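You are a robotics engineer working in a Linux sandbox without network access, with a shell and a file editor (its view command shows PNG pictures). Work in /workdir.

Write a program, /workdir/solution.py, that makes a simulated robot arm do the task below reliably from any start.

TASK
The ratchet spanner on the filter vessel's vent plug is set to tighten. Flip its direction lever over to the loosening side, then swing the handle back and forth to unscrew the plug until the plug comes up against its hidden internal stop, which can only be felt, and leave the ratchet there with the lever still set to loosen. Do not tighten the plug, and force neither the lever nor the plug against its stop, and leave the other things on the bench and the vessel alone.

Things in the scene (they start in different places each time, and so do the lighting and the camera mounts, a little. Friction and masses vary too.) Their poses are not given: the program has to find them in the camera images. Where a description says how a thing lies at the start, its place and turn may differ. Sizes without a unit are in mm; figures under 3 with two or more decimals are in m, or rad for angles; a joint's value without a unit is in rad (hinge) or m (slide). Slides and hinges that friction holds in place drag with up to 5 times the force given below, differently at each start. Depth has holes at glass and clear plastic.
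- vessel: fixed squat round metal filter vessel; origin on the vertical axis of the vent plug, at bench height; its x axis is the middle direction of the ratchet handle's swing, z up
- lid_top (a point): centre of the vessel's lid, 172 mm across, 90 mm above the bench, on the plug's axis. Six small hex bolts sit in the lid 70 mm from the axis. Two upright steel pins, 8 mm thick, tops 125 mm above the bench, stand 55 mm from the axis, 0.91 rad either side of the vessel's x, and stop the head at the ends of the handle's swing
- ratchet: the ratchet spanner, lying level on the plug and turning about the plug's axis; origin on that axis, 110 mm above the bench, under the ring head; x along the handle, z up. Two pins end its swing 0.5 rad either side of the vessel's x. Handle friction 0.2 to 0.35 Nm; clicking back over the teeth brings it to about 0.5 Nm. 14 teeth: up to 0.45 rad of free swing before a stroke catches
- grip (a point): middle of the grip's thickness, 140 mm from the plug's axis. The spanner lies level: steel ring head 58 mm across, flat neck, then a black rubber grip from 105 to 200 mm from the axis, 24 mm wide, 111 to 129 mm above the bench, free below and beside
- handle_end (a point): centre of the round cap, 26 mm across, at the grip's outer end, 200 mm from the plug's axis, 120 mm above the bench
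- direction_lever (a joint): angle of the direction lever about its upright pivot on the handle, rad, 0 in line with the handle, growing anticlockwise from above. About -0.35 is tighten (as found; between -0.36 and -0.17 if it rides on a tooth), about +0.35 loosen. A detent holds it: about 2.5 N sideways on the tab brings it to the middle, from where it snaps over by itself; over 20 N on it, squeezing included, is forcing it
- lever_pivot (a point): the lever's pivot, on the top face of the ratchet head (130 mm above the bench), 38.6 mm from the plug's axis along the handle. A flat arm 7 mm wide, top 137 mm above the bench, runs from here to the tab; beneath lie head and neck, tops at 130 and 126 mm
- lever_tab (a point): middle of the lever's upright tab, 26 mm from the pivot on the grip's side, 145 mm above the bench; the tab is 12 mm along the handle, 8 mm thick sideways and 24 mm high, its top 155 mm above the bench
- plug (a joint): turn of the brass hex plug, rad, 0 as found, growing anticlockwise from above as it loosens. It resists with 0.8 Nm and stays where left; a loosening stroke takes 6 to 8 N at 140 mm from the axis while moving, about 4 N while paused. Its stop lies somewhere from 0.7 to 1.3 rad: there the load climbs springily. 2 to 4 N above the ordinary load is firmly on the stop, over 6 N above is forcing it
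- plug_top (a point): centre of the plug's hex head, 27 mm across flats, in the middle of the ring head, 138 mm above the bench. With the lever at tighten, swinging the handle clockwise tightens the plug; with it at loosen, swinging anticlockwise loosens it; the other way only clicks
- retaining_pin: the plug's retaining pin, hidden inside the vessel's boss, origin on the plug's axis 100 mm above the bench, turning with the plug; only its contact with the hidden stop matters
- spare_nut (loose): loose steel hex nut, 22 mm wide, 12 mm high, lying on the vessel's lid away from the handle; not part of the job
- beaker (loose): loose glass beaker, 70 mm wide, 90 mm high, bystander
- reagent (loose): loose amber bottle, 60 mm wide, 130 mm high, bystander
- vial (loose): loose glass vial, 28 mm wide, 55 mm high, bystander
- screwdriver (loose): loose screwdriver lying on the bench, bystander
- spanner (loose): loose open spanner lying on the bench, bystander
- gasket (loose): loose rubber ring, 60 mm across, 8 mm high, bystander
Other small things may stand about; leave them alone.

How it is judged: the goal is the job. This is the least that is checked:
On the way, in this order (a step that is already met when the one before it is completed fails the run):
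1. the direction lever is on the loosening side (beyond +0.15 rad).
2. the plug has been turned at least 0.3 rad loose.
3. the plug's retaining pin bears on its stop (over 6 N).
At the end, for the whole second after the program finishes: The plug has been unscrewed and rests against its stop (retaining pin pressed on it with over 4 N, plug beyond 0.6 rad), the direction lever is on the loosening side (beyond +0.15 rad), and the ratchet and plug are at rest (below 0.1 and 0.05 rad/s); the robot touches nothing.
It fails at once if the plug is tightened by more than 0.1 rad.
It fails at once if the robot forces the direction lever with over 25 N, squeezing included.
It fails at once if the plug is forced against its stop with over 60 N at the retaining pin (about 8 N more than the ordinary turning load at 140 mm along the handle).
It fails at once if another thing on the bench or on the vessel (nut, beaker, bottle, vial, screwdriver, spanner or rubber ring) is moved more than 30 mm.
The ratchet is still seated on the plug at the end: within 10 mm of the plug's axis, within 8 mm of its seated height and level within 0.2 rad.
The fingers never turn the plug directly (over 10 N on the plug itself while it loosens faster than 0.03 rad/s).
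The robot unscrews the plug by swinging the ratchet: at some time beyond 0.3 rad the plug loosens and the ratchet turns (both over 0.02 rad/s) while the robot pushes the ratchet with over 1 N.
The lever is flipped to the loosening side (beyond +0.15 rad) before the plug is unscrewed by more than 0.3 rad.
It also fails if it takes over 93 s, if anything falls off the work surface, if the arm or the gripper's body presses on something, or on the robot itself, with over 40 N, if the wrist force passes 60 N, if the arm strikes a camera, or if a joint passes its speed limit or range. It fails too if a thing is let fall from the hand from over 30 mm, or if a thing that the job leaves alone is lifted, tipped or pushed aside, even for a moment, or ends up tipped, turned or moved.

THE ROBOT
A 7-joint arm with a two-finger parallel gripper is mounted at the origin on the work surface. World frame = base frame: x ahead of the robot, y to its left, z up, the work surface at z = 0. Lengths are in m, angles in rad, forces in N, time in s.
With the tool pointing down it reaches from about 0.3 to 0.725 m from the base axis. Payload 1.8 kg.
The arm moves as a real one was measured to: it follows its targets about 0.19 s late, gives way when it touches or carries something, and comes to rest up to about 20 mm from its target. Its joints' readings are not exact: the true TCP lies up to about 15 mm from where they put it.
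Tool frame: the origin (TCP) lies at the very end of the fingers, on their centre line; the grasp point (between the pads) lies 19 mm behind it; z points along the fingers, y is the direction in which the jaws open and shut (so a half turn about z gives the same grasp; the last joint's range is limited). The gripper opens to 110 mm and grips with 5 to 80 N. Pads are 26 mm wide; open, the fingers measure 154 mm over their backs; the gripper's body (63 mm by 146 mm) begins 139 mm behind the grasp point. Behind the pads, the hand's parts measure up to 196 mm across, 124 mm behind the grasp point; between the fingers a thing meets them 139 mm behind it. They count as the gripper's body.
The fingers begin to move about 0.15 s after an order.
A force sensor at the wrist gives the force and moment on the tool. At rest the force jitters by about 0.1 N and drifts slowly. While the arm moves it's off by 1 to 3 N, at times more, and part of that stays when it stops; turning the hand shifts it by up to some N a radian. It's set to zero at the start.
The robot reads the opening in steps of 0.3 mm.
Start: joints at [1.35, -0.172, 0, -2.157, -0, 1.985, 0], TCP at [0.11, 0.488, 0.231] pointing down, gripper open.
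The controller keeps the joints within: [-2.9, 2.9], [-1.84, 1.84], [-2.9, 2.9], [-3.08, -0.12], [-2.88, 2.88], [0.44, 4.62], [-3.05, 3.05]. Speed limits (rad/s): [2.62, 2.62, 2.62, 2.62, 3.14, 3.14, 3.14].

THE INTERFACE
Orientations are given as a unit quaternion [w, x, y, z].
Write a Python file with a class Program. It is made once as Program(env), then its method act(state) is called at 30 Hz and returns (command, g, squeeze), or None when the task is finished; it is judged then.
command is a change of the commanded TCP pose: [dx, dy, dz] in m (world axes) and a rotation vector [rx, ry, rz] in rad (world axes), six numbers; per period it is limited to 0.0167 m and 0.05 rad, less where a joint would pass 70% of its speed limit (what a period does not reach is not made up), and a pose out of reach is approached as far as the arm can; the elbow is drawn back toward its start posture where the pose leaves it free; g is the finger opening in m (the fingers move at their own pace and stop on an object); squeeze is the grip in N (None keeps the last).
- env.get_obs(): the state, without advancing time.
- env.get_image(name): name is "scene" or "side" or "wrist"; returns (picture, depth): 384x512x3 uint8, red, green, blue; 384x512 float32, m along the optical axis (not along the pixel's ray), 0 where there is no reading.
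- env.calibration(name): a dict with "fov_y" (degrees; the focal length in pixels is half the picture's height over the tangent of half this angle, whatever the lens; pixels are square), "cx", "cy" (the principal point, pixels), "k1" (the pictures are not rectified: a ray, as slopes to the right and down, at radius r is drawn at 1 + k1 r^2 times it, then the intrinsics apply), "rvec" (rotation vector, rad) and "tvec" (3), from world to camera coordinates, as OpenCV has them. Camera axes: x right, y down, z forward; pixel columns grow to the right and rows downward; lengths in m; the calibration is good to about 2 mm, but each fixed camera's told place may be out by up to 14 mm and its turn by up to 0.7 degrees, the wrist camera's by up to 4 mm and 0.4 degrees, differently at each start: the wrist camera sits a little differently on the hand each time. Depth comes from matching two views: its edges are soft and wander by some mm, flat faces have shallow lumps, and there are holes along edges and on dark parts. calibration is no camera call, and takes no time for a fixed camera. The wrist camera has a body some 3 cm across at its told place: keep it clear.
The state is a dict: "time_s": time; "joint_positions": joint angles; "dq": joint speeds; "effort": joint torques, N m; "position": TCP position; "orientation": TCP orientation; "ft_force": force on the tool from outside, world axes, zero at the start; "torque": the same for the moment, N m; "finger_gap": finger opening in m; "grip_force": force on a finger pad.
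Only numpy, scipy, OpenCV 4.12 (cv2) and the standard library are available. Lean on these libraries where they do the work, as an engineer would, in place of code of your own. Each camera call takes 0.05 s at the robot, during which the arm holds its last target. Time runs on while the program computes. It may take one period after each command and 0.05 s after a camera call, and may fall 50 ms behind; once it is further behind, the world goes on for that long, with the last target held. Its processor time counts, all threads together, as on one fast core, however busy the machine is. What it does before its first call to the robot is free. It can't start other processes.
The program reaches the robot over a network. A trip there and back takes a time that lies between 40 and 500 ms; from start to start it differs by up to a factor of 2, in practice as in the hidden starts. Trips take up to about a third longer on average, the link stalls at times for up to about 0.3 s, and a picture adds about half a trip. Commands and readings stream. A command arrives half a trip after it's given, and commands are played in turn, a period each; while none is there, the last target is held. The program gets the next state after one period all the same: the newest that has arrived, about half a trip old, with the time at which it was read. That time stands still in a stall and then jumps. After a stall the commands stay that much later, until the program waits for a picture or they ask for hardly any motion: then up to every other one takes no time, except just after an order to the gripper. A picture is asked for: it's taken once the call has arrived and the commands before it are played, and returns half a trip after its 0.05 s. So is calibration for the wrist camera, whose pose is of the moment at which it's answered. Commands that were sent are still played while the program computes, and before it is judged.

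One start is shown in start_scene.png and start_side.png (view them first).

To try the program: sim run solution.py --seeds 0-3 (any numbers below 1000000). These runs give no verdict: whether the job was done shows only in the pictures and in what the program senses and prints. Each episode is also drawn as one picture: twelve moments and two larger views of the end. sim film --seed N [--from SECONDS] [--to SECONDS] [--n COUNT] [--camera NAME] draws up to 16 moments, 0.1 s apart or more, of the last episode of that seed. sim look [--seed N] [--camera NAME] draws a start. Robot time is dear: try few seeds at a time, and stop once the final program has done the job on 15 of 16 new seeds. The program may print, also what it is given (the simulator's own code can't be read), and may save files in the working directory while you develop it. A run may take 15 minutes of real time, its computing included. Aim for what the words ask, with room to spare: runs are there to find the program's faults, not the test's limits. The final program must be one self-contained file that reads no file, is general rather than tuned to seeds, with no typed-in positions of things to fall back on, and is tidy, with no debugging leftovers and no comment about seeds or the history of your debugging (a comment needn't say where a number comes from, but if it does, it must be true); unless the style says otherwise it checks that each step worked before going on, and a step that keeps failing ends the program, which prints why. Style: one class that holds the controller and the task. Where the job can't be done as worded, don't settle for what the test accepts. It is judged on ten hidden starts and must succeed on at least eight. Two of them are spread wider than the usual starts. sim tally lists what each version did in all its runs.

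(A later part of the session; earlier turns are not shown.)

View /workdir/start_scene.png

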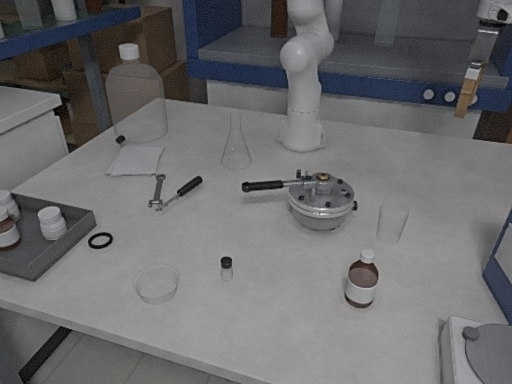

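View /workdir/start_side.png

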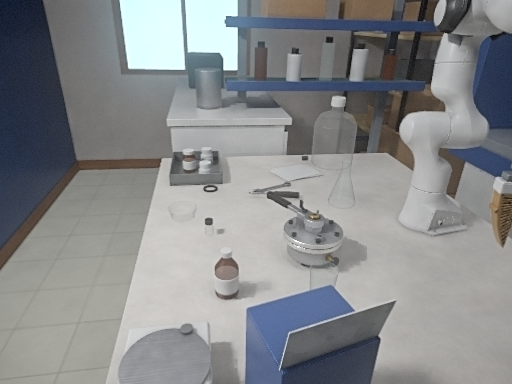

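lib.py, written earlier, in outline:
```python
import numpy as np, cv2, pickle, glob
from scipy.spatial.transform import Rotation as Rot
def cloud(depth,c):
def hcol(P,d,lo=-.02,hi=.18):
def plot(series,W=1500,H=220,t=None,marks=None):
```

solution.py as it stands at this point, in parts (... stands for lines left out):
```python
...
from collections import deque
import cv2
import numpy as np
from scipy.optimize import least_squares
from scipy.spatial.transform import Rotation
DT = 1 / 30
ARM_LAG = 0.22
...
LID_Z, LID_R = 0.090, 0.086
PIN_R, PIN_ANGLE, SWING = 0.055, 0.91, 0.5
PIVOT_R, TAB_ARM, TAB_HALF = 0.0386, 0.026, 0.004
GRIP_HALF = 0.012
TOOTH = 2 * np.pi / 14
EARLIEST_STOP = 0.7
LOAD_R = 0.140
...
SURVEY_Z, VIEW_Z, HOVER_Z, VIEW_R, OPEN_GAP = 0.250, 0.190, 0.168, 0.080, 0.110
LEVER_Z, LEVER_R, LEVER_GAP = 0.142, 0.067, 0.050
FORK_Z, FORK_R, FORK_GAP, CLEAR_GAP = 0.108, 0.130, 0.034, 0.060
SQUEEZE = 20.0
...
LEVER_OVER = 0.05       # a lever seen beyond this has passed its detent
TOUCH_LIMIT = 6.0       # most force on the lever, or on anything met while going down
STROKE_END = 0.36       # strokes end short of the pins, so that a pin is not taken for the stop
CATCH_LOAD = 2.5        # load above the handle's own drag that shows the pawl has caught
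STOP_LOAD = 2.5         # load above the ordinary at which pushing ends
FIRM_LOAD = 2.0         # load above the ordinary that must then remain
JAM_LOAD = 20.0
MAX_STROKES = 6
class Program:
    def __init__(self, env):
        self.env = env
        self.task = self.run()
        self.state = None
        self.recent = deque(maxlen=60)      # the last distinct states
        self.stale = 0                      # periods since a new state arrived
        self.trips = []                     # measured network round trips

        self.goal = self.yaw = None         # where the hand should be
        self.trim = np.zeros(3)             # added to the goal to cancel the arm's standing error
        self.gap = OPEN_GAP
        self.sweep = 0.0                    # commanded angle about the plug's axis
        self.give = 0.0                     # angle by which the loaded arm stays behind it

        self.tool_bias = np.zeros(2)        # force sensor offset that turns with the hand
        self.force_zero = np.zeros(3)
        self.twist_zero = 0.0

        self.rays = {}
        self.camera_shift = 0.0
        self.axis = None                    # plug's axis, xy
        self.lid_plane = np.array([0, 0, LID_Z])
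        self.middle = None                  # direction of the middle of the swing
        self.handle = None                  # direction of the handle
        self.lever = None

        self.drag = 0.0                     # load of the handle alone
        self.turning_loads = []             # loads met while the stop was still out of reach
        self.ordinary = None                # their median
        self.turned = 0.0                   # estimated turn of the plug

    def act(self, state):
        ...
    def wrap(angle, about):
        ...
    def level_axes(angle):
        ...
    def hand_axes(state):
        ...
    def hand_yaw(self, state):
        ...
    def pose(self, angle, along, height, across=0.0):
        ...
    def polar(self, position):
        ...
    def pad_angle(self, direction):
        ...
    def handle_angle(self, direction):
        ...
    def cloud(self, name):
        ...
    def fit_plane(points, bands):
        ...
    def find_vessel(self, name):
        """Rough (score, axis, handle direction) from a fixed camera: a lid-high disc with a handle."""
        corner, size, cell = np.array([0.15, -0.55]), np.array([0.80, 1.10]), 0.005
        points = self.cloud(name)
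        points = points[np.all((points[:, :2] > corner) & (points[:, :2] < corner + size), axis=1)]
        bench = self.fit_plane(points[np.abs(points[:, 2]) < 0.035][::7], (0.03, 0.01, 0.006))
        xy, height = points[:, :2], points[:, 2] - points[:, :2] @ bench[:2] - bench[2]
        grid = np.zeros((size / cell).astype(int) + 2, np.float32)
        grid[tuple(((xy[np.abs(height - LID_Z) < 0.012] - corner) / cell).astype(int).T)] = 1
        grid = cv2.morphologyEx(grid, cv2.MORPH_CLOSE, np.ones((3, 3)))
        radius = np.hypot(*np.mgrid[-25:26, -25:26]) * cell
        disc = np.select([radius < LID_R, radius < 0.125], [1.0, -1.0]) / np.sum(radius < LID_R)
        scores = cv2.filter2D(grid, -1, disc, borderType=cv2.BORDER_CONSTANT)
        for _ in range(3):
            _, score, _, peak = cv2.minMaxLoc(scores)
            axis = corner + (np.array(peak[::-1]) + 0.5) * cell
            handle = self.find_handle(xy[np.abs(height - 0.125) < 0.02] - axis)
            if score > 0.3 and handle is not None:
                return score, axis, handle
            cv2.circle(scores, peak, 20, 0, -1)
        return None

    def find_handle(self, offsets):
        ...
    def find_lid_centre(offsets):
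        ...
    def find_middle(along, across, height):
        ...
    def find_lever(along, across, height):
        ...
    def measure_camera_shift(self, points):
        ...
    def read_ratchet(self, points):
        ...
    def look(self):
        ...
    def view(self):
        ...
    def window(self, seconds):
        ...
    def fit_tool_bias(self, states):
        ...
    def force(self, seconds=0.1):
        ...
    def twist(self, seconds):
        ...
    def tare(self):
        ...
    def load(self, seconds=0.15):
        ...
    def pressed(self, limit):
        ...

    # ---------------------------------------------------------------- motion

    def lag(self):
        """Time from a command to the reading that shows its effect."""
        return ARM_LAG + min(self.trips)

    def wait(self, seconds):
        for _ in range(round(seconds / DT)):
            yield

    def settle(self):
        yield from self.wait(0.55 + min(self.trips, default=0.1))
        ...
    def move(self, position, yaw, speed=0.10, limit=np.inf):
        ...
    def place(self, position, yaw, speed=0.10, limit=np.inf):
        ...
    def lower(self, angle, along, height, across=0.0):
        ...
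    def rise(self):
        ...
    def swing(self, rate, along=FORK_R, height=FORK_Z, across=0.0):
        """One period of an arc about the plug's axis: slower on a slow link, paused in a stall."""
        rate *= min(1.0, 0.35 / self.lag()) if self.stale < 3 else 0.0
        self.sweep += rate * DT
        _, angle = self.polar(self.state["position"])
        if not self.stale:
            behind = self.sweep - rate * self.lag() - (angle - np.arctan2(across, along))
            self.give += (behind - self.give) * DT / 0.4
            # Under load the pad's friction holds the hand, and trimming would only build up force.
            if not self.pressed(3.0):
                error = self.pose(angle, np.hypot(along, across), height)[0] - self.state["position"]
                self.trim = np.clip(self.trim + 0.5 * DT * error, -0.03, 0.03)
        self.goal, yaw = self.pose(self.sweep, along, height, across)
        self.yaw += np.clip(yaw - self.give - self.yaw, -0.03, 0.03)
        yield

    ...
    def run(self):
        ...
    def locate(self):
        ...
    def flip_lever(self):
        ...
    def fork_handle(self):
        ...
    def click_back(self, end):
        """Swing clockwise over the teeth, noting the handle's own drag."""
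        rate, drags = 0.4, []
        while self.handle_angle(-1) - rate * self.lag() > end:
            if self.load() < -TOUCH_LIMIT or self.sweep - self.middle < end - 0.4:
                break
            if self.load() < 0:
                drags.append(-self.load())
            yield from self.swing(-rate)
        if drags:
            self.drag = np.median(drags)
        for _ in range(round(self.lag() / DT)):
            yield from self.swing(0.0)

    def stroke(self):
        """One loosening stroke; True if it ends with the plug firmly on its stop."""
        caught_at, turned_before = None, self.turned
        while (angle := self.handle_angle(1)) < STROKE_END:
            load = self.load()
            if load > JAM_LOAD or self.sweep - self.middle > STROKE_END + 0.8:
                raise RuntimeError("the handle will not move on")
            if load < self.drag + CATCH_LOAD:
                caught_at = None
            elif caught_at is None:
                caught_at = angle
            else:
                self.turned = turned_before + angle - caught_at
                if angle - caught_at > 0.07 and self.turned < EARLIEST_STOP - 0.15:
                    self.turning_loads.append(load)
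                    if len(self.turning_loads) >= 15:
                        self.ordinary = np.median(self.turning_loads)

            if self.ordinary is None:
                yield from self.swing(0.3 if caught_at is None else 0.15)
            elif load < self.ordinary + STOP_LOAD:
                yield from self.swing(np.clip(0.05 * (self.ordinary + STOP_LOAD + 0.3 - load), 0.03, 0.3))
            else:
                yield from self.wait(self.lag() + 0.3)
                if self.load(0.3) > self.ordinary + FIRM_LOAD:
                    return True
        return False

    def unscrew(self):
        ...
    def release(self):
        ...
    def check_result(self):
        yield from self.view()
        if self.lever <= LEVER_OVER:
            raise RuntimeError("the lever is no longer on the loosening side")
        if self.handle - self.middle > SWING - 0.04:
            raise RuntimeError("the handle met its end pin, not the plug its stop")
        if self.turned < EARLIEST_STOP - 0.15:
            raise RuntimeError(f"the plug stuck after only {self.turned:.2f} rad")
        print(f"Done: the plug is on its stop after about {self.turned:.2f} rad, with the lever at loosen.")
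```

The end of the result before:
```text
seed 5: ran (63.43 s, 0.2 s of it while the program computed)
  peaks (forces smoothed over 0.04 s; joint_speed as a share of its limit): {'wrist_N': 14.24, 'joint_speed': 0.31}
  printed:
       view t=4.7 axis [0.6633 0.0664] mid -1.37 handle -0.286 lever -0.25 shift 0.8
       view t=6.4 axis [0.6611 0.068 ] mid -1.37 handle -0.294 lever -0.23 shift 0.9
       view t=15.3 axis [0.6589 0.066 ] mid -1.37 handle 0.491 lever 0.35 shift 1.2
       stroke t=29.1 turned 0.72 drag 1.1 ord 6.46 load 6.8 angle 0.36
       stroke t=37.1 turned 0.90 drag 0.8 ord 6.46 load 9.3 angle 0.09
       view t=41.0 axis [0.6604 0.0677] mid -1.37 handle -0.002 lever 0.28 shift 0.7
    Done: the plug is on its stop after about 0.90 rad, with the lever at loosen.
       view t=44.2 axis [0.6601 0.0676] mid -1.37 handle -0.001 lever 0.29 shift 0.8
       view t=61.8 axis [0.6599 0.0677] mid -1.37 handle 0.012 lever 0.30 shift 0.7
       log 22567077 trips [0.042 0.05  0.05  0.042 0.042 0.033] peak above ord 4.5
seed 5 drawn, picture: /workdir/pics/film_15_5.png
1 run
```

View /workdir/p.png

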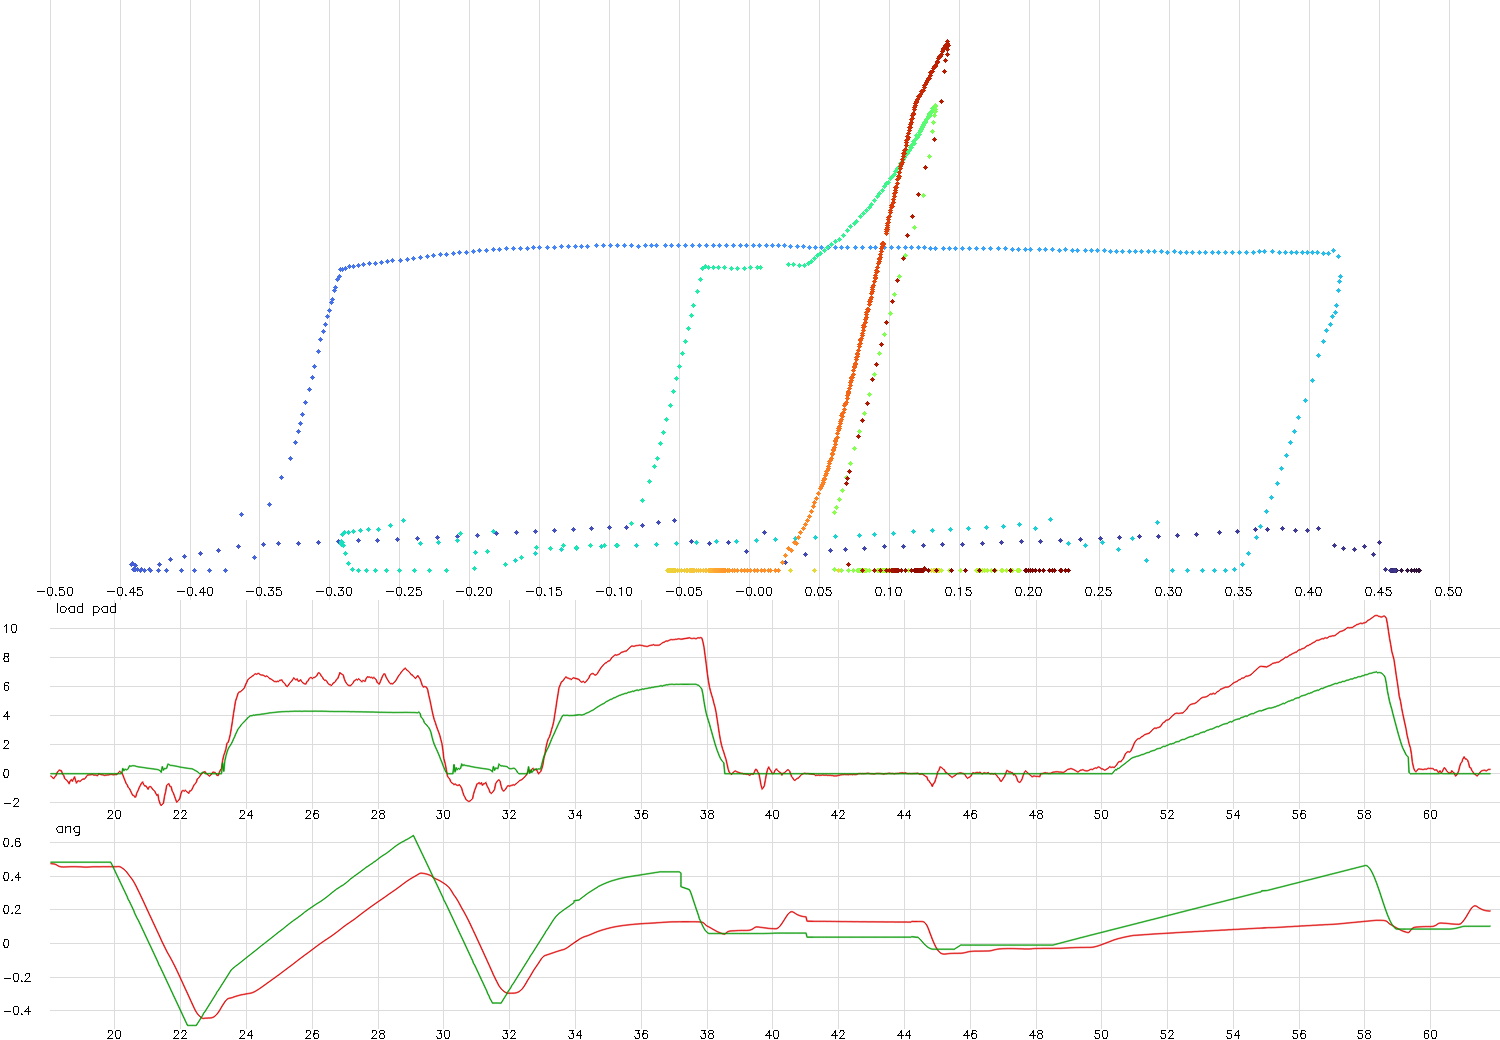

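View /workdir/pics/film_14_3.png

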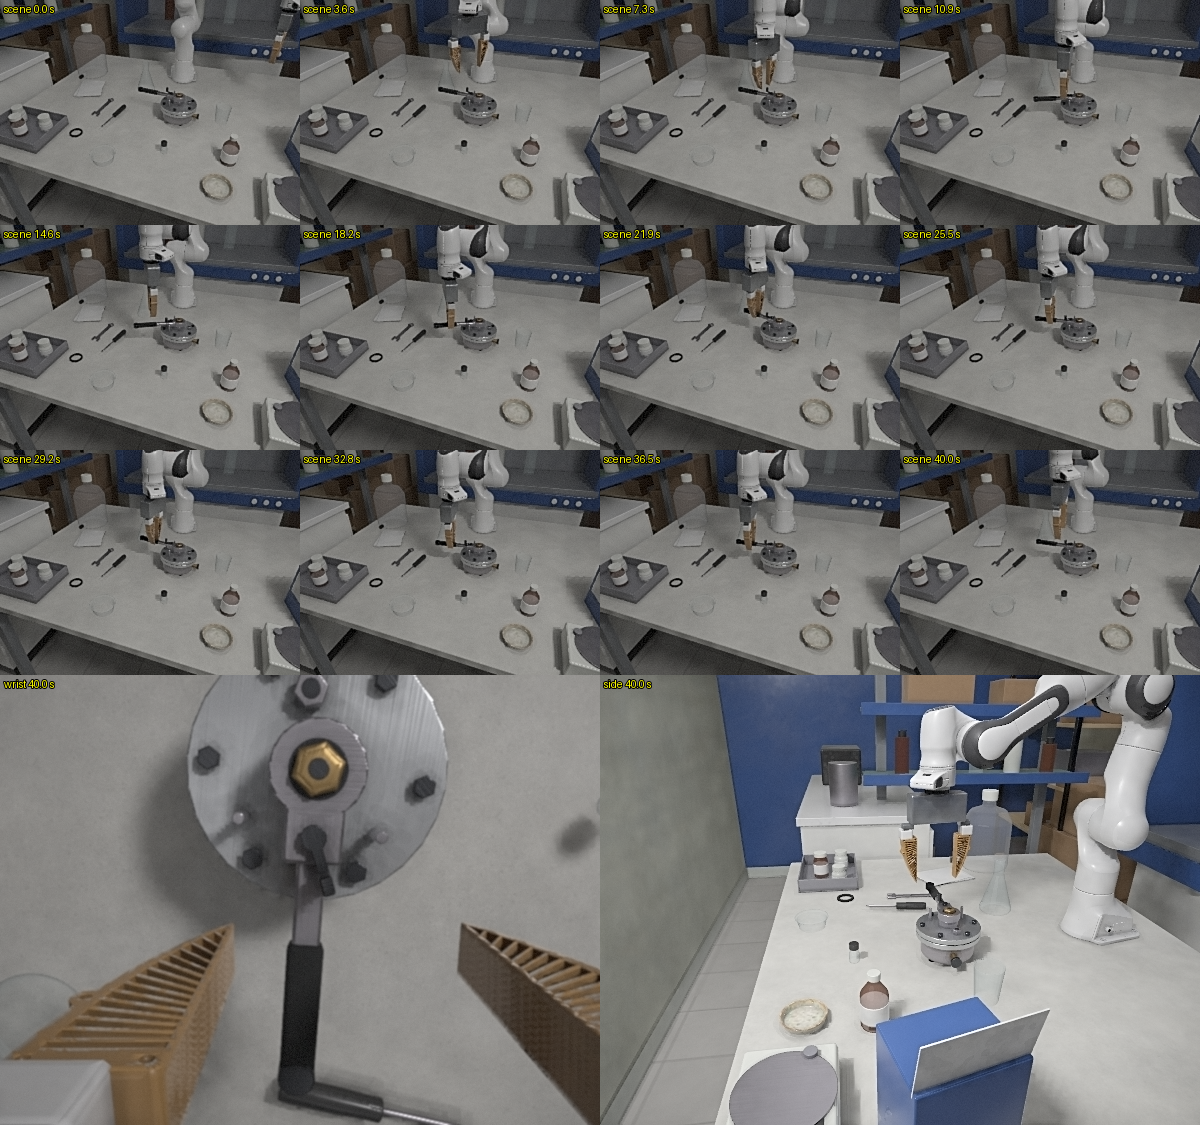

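```bash
cd /workdir; python3 - <<'E'
s=open('solution.py').read()
s=s.replace('''    def wait(self, seconds):''','''    def pace(self):
        """Share of the usual swinging speed that the link's delay allows."""
        return min(1.0, 0.35 / self.lag())

    def wait(self, seconds):''')
s=s.replace("rate *= min(1.0, 0.35 / self.lag()) if self.stale < 3 else 0.0","rate *= self.pace() if self.stale < 3 else 0.0")
s=s.replace("while self.handle_angle(-1) - rate * self.lag() > end:","while self.handle_angle(-1) - rate * self.pace() * self.lag() > end:")
s=s.replace('''                if self.load(0.3) > self.ordinary + FIRM_LOAD:
''','''                self.stop_load = self.load(0.3) - self.ordinary
                if self.stop_load > FIRM_LOAD:
''')
s=s.replace('''        self.turned = 0.0  ''','''        self.stop_load = 0.0                # load above that, held on the stop
        self.turned = 0.0  ''')
s=s.replace('''        print(f"Done: the plug is on its stop after about {self.turned:.2f} rad, with the lever at loosen.")''','''        print(f"Done: plug turned about {self.turned:.2f} rad and pressed on its stop with "
              f"{self.stop_load:.1f} N above the ordinary {self.ordinary:.1f} N; "
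              f"lever at {self.lever:+.2f} rad, handle at {self.handle - self.middle:+.2f} rad.")''')
open('solution.py','w').write(s)
E
cat > off2.py <<'E'
from lib import *
src=open('solution.py').read().replace("            if score > 0.3 and handle is not None:\n                return score, axis, handle\n","            print('%.2f %s %s |'%(score,np.round(axis,2),handle and round(handle,2)),end=' ')\n")
ns={}; exec(src,ns)
class E:
    def get_image(s,n): return s.p[0]
    def calibration(s,n): return s.p[1]
    def get_obs(s): return {'time_s':0}
for f in sorted(glob.glob('data/r_*'))[2:]:
    log,pics,_=pickle.load(open(f,'rb')); e=E(); P=ns['Program'](e)
    for p in pics[:2]: e.p=p; P.find_vessel(p[3]); print(p[3])
E
python3 off2.py
```

```text
0.59 [0.63 0.06] -1.23 | 0.17 [0.81 0.5 ] None | 0.15 [0.73 0.02] -1.85 | scene
0.67 [0.63 0.06] -1.24 | 0.15 [0.53 0.06] -0.63 | 0.11 [0.73 0.06] -1.92 | side
0.72 [ 0.67 -0.08] -2.63 | 0.14 [0.6 0. ] -0.76 | 0.13 [ 0.7  -0.17] -4.15 | scene
0.68 [ 0.67 -0.07] -2.54 | 0.14 [ 0.58 -0.04] -1.89 | 0.11 [ 0.77 -0.08] -2.91 | side
0.63 [0.46 0.08] -1.69 | 0.13 [0.44 0.18] -1.4 | 0.12 [ 0.52 -0.  ] -2.31 | scene
0.67 [0.46 0.09] -1.7 | 0.13 [0.36 0.11] -1.01 | 0.09 [0.56 0.1 ] -2.8 | side
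0.62 [0.48 0.17] -1.7 | 0.14 [0.44 0.26] -1.22 | 0.13 [0.53 0.08] -2.25 | scene
0.72 [0.48 0.17] -1.69 | 0.13 [0.38 0.18] -0.93 | 0.13 [0.82 0.51] None | side
0.68 [0.64 0.13] -2.11 | 0.14 [0.7  0.05] -2.8 | 0.11 [0.6  0.22] -1.56 | scene
0.68 [0.66 0.13] -2.13 | 0.15 [0.56 0.17] -1.45 | 0.14 [0.76 0.12] -2.81 | side
0.66 [0.66 0.08] -1.68 | 0.16 [0.73 0.  ] -2.44 | 0.13 [0.62 0.17] -1.22 | scene
0.67 [0.65 0.08] -1.62 | 0.16 [0.75 0.08] -3.27 | 0.13 [0.55 0.09] -0.93 | side
```

```bash
cd /workdir; sim run solution.py --seeds 100-104
```

```text
seed 100: ran (48.03 s, 0.1 s of it while the program computed)
  peaks (forces smoothed over 0.04 s; joint_speed as a share of its limit): {'wrist_N': 12.17, 'joint_speed': 0.29}
  printed:
    Done: plug turned about 1.32 rad and pressed on its stop with 2.6 N above the ordinary 7.3 N; lever at +0.28 rad, handle at +0.00 rad.
seed 101: ran (41.05 s, 0.1 s of it while the program computed)
  peaks (forces smoothed over 0.04 s; joint_speed as a share of its limit): {'wrist_N': 12.5, 'joint_speed': 0.35}
  printed:
    Done: plug turned about 1.10 rad and pressed on its stop with 2.6 N above the ordinary 7.3 N; lever at +0.29 rad, handle at +0.18 rad.
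seed 102: ran (43.26 s, 0.05 s of it while the program computed)
  peaks (forces smoothed over 0.04 s; joint_speed as a share of its limit): {'wrist_N': 12.59, 'joint_speed': 0.31}
  printed:
    Done: plug turned about 1.16 rad and pressed on its stop with 2.8 N above the ordinary 7.2 N; lever at +0.31 rad, handle at +0.27 rad.
seed 103: ran (46.09 s, 0.1 s of it while the program computed)
  peaks (forces smoothed over 0.04 s; joint_speed as a share of its limit): {'wrist_N': 13.33, 'joint_speed': 0.36}
  printed:
    Done: plug turned about 1.19 rad and pressed on its stop with 3.5 N above the ordinary 6.7 N; lever at +0.31 rad, handle at -0.13 rad.
seed 104: ran (49.23 s, 0.05 s of it while the program computed)
  peaks (forces smoothed over 0.04 s; joint_speed as a share of its limit): {'wrist_N': 12.89, 'joint_speed': 0.33}
  printed:
    Done: plug turned about 1.06 rad and pressed on its stop with 3.0 N above the ordinary 7.0 N; lever at +0.30 rad, handle at +0.20 rad.
seed 100 drawn, picture: /workdir/pics/film_20_100.png
seed 101 drawn, picture: /workdir/pics/film_20_101.png
seed 102 drawn, picture: /workdir/pics/film_20_102.png
seed 103 drawn, picture: /workdir/pics/film_20_103.png
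seed 104 drawn, picture: /workdir/pics/film_20_104.png
5 run
```

```bash
cd /workdir; sim film --seed 104 --from 6 --to 26 --n 16 --camera wrist
```

View /workdir/pics/film_20_104.png

```text
picture: /workdir/pics/part_0_104.png
```

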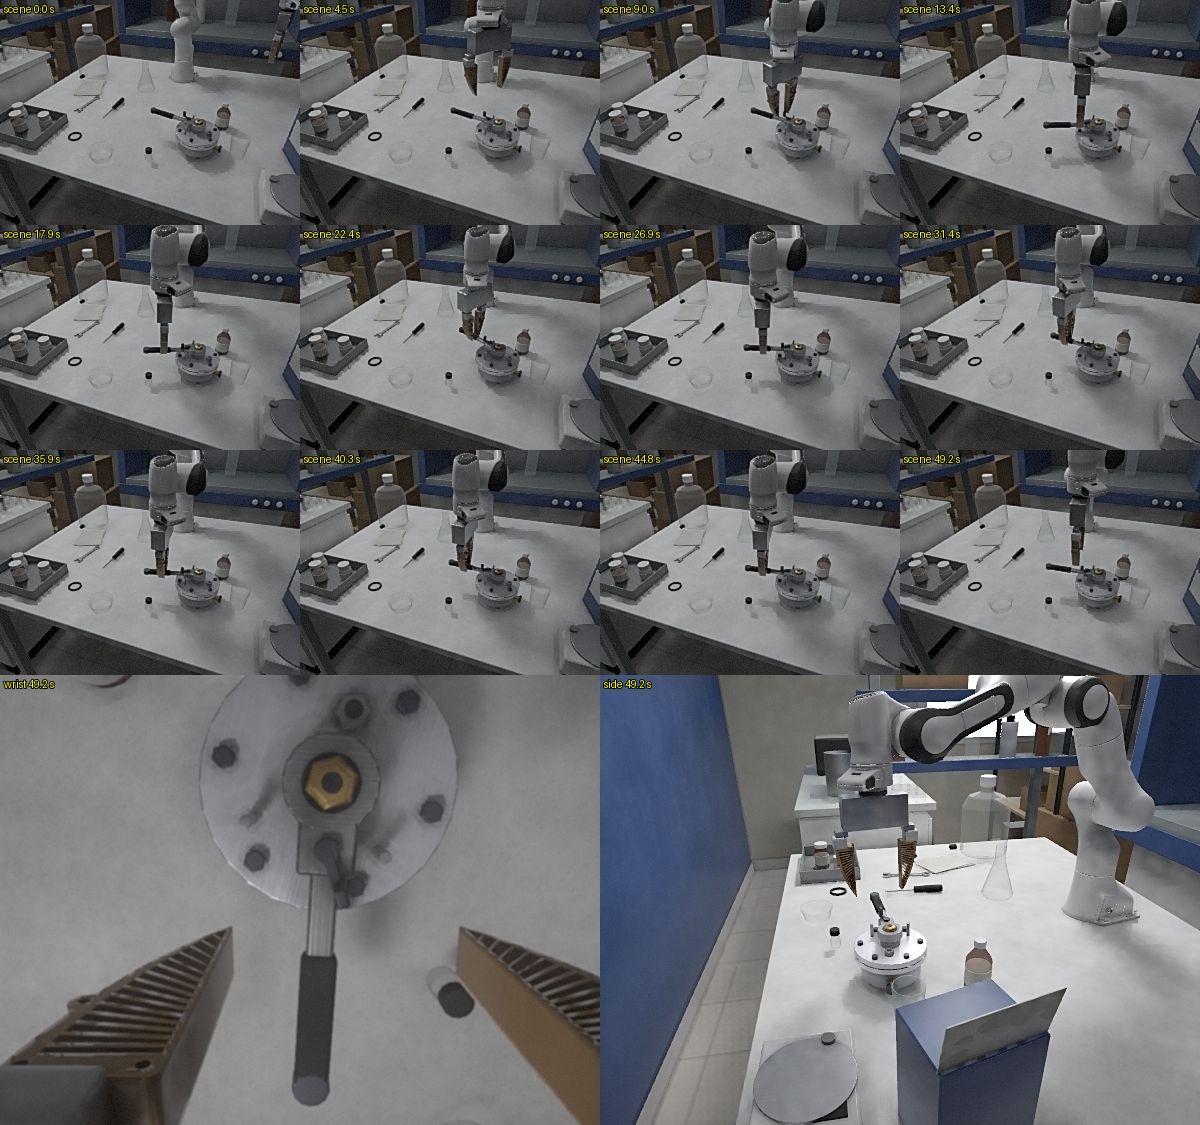

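View /workdir/pics/part_0_104.png

```bash
cd /workdir; sim run solution.py --seeds 105-110
```

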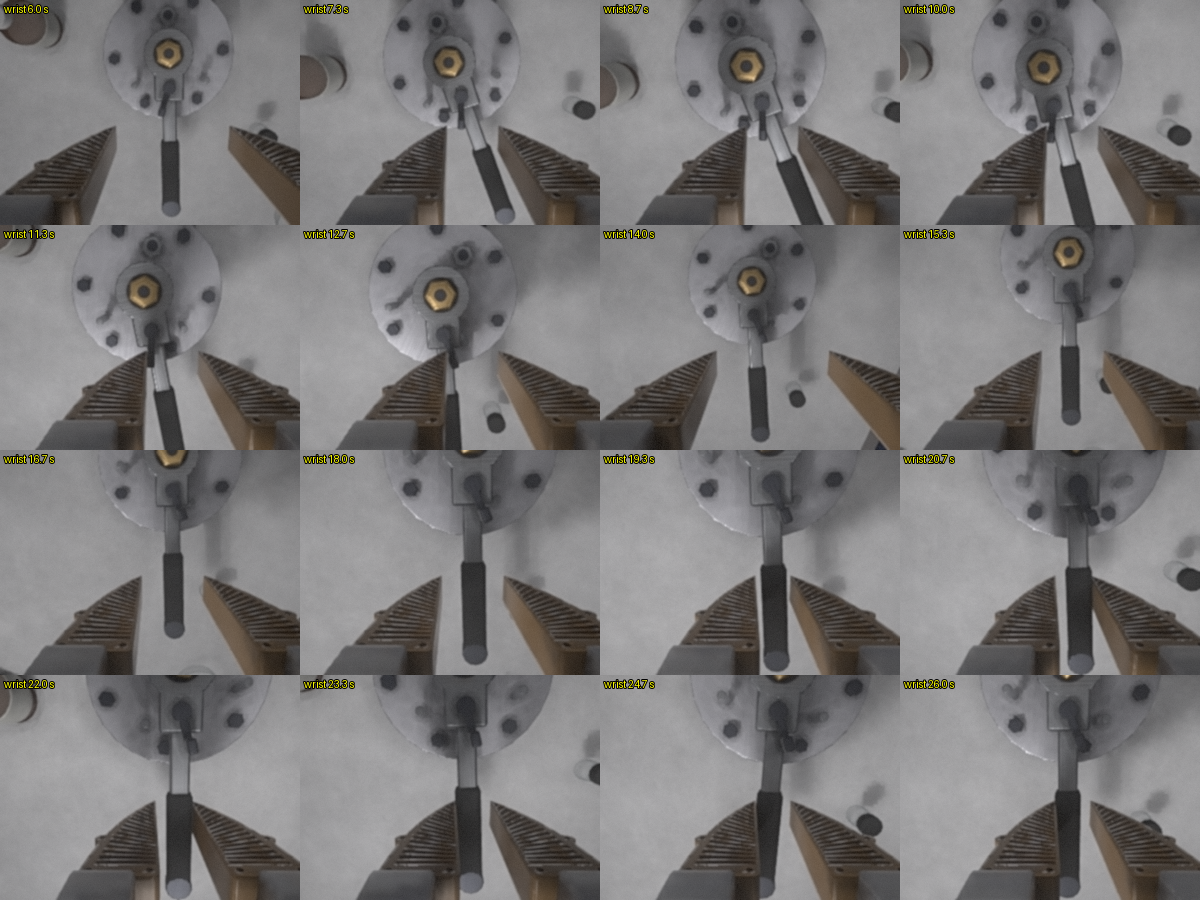

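```text
seed 105: ran (43.67 s)
  peaks (forces smoothed over 0.04 s; joint_speed as a share of its limit): {'wrist_N': 13.2, 'joint_speed': 0.31}
  printed:
    Done: plug turned about 1.16 rad and pressed on its stop with 3.0 N above the ordinary 7.3 N; lever at +0.32 rad, handle at +0.26 rad.
seed 106: ran (42.16 s, 0.05 s of it while the program computed)
  peaks (forces smoothed over 0.04 s; joint_speed as a share of its limit): {'wrist_N': 12.43, 'joint_speed': 0.35}
  printed:
    Done: plug turned about 0.95 rad and pressed on its stop with 2.6 N above the ordinary 6.9 N; lever at +0.31 rad, handle at +0.08 rad.
seed 107: ran (48.65 s)
  peaks (forces smoothed over 0.04 s; joint_speed as a share of its limit): {'wrist_N': 12.68, 'joint_speed': 0.35}
  printed:
    Done: plug turned about 1.37 rad and pressed on its stop with 2.6 N above the ordinary 7.5 N; lever at +0.29 rad, handle at +0.03 rad.
seed 108: ran (54.58 s)
  peaks (forces smoothed over 0.04 s; joint_speed as a share of its limit): {'wrist_N': 12.03, 'joint_speed': 0.33}
  printed:
    Done: plug turned about 1.32 rad and pressed on its stop with 2.7 N above the ordinary 6.4 N; lever at +0.27 rad, handle at -0.02 rad.
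seed 109: ran (43.74 s)
  peaks (forces smoothed over 0.04 s; joint_speed as a share of its limit): {'wrist_N': 14.05, 'joint_speed': 0.3}
  printed:
    Done: plug turned about 1.12 rad and pressed on its stop with 2.6 N above the ordinary 7.5 N; lever at +0.28 rad, handle at +0.25 rad.
seed 110: ran (49.63 s, 0.12 s of it while the program computed)
  peaks (forces smoothed over 0.04 s; joint_speed as a share of its limit): {'wrist_N': 11.98, 'joint_speed': 0.39}
  printed:
    Done: plug turned about 1.21 rad and pressed on its stop with 2.8 N above the ordinary 6.4 N; lever at +0.32 rad, handle at -0.10 rad.
seed 105 drawn, picture: /workdir/pics/film_26_105.png
seed 106 drawn, picture: /workdir/pics/film_26_106.png
seed 107 drawn, picture: /workdir/pics/film_26_107.png
seed 108 drawn, picture: /workdir/pics/film_26_108.png
seed 109 drawn, picture: /workdir/pics/film_26_109.png
seed 110 drawn, picture: /workdir/pics/film_26_110.png
6 run
```

```bash
cd /workdir; sim run solution.py --seeds 111-115; sim tally solution.py; python3 - <<'E'
import cv2,glob,numpy as np
fs=[sorted(glob.glob(f'pics/film_*_{s}.png'))[-1] for s in range(100,116)]
ims=[cv2.imread(f) for f in fs]
t=[np.hstack([np.vstack([i[:225,:300],i[450:675,900:]]),i[675:,150:450]]) for i in ims]
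cv2.imwrite('m.png',np.vstack([np.hstack(t[k:k+4]) for k in range(0,16,4)]))
E
```

View /workdir/m.png

```text
seed 111: ran (55.04 s)
  peaks (forces smoothed over 0.04 s; joint_speed as a share of its limit): {'wrist_N': 12.84, 'joint_speed': 0.31}
  printed:
    Done: plug turned about 1.35 rad and pressed on its stop with 2.9 N above the ordinary 6.8 N; lever at +0.29 rad, handle at +0.01 rad.
seed 112: ran (39.15 s)
  peaks (forces smoothed over 0.04 s; joint_speed as a share of its limit): {'wrist_N': 12.17, 'joint_speed': 0.29}
  printed:
    Done: plug turned about 0.94 rad and pressed on its stop with 2.6 N above the ordinary 6.7 N; lever at +0.29 rad, handle at +0.13 rad.
seed 113: ran (44.27 s)
  peaks (forces smoothed over 0.04 s; joint_speed as a share of its limit): {'wrist_N': 12.32, 'joint_speed': 0.3}
  printed:
    Done: plug turned about 0.93 rad and pressed on its stop with 2.8 N above the ordinary 6.9 N; lever at +0.29 rad, handle at +0.08 rad.
seed 114: ran (42.85 s)
  peaks (forces smoothed over 0.04 s; joint_speed as a share of its limit): {'wrist_N': 12.73, 'joint_speed': 0.33}
  printed:
    Done: plug turned about 1.09 rad and pressed on its stop with 2.7 N above the ordinary 6.4 N; lever at +0.31 rad, handle at +0.24 rad.
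seed 115: ran (42.88 s, 0.05 s of it while the program computed)
  peaks (forces smoothed over 0.04 s; joint_speed as a share of its limit): {'wrist_N': 12.4, 'joint_speed': 0.31}
  printed:
    Done: plug turned about 1.09 rad and pressed on its stop with 2.7 N above the ordinary 7.2 N; lever at +0.33 rad, handle at +0.19 rad.
seed 111 drawn, picture: /workdir/pics/film_31_111.png
seed 112 drawn, picture: /workdir/pics/film_31_112.png
seed 113 drawn, picture: /workdir/pics/film_31_113.png
seed 114 drawn, picture: /workdir/pics/film_31_114.png
seed 115 drawn, picture: /workdir/pics/film_31_115.png
5 run
version 1, probe0.py: 4 runs, on seeds 0-3; peak wrist force 0 N, highest fall 0 mm, largest shift of a thing to be left alone 0 mm
version 2, probe1.py: 3 runs, on seeds 0-2; peak wrist force 1 N, highest fall 0 mm, largest shift of a thing to be left alone 0 mm
version 3, dev.py: 2 runs, on seeds 0-1; peak wrist force 3 N, highest fall 0 mm, largest shift of a thing to be left alone 0 mm
version 4, dev.py: 2 runs, on seeds 0-1; peak wrist force 14 N, highest fall 0 mm, largest shift of a thing to be left alone 0 mm
version 5, dev.py: 3 runs, on seeds 2-4; peak wrist force 14 N, highest fall 0 mm, largest shift of a thing to be left alone 0 mm
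version 6, reload_test.py: 1 runs, on seeds 5; peak wrist force 14 N, highest fall 0 mm, largest shift of a thing to be left alone 0 mm
version 7, solution.py as it stands: 16 runs, on seeds 100-115; peak wrist force 14 N, highest fall 0 mm, largest shift of a thing to be left alone 0 mm
```

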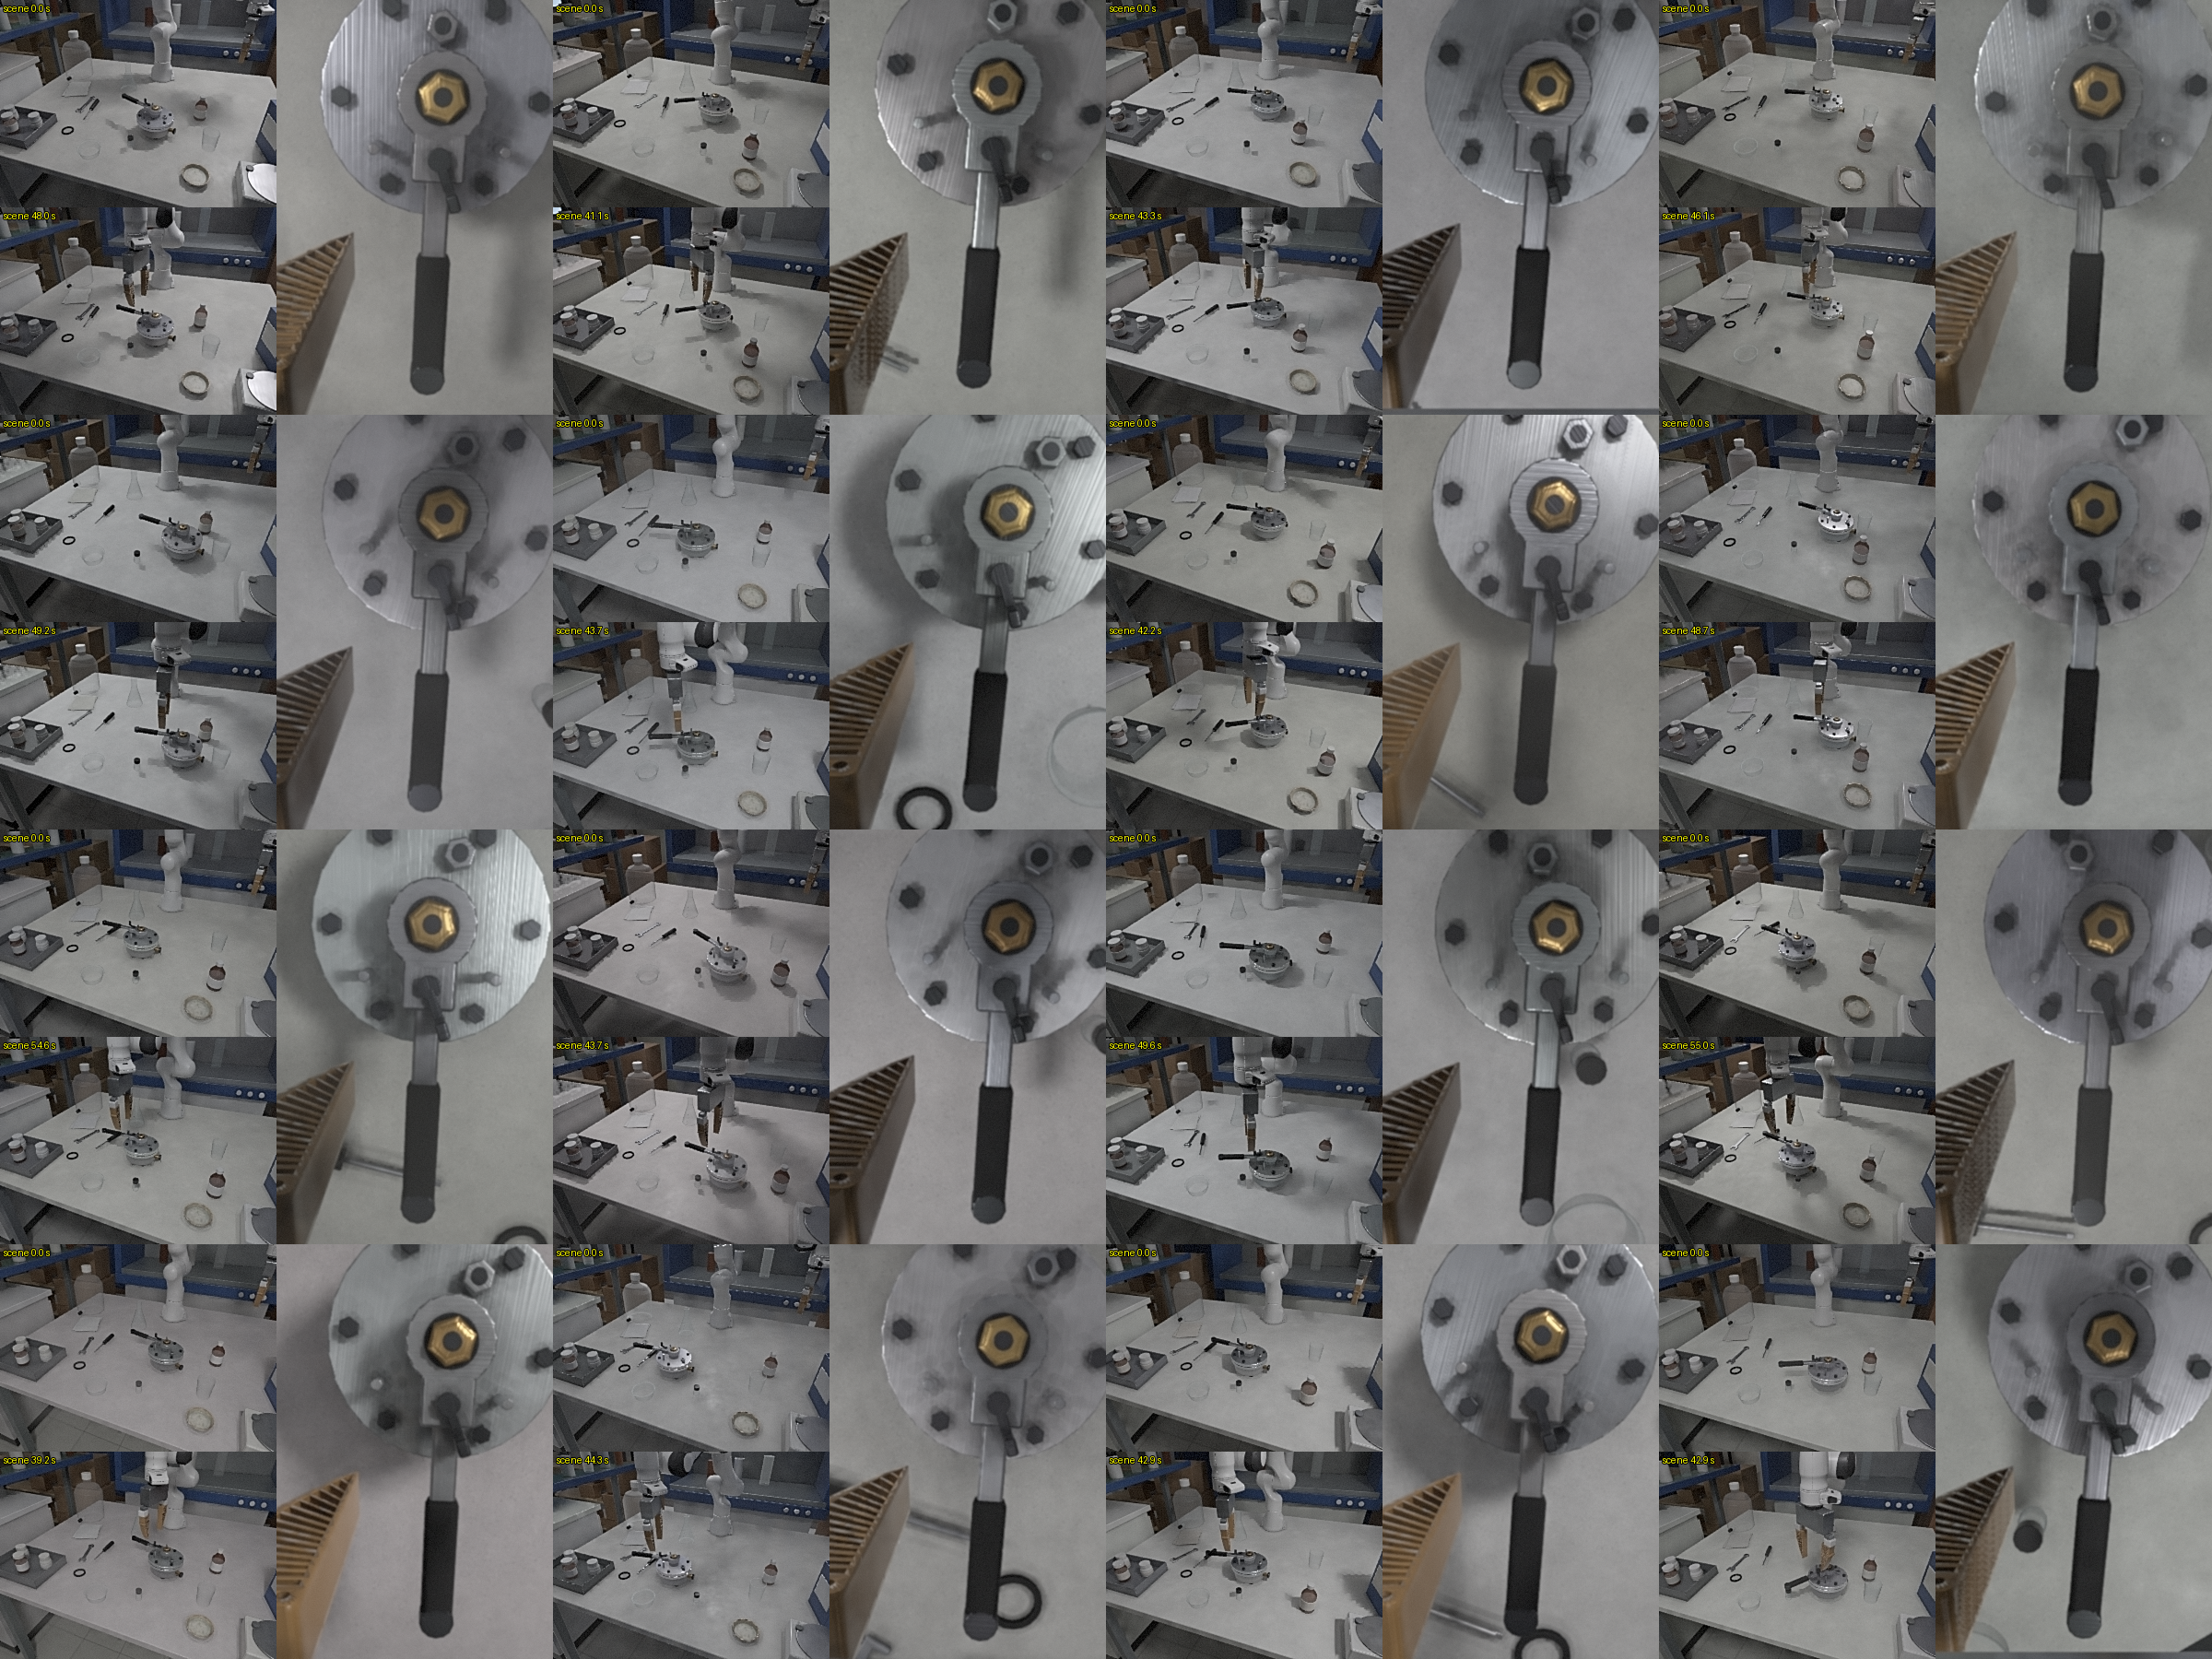

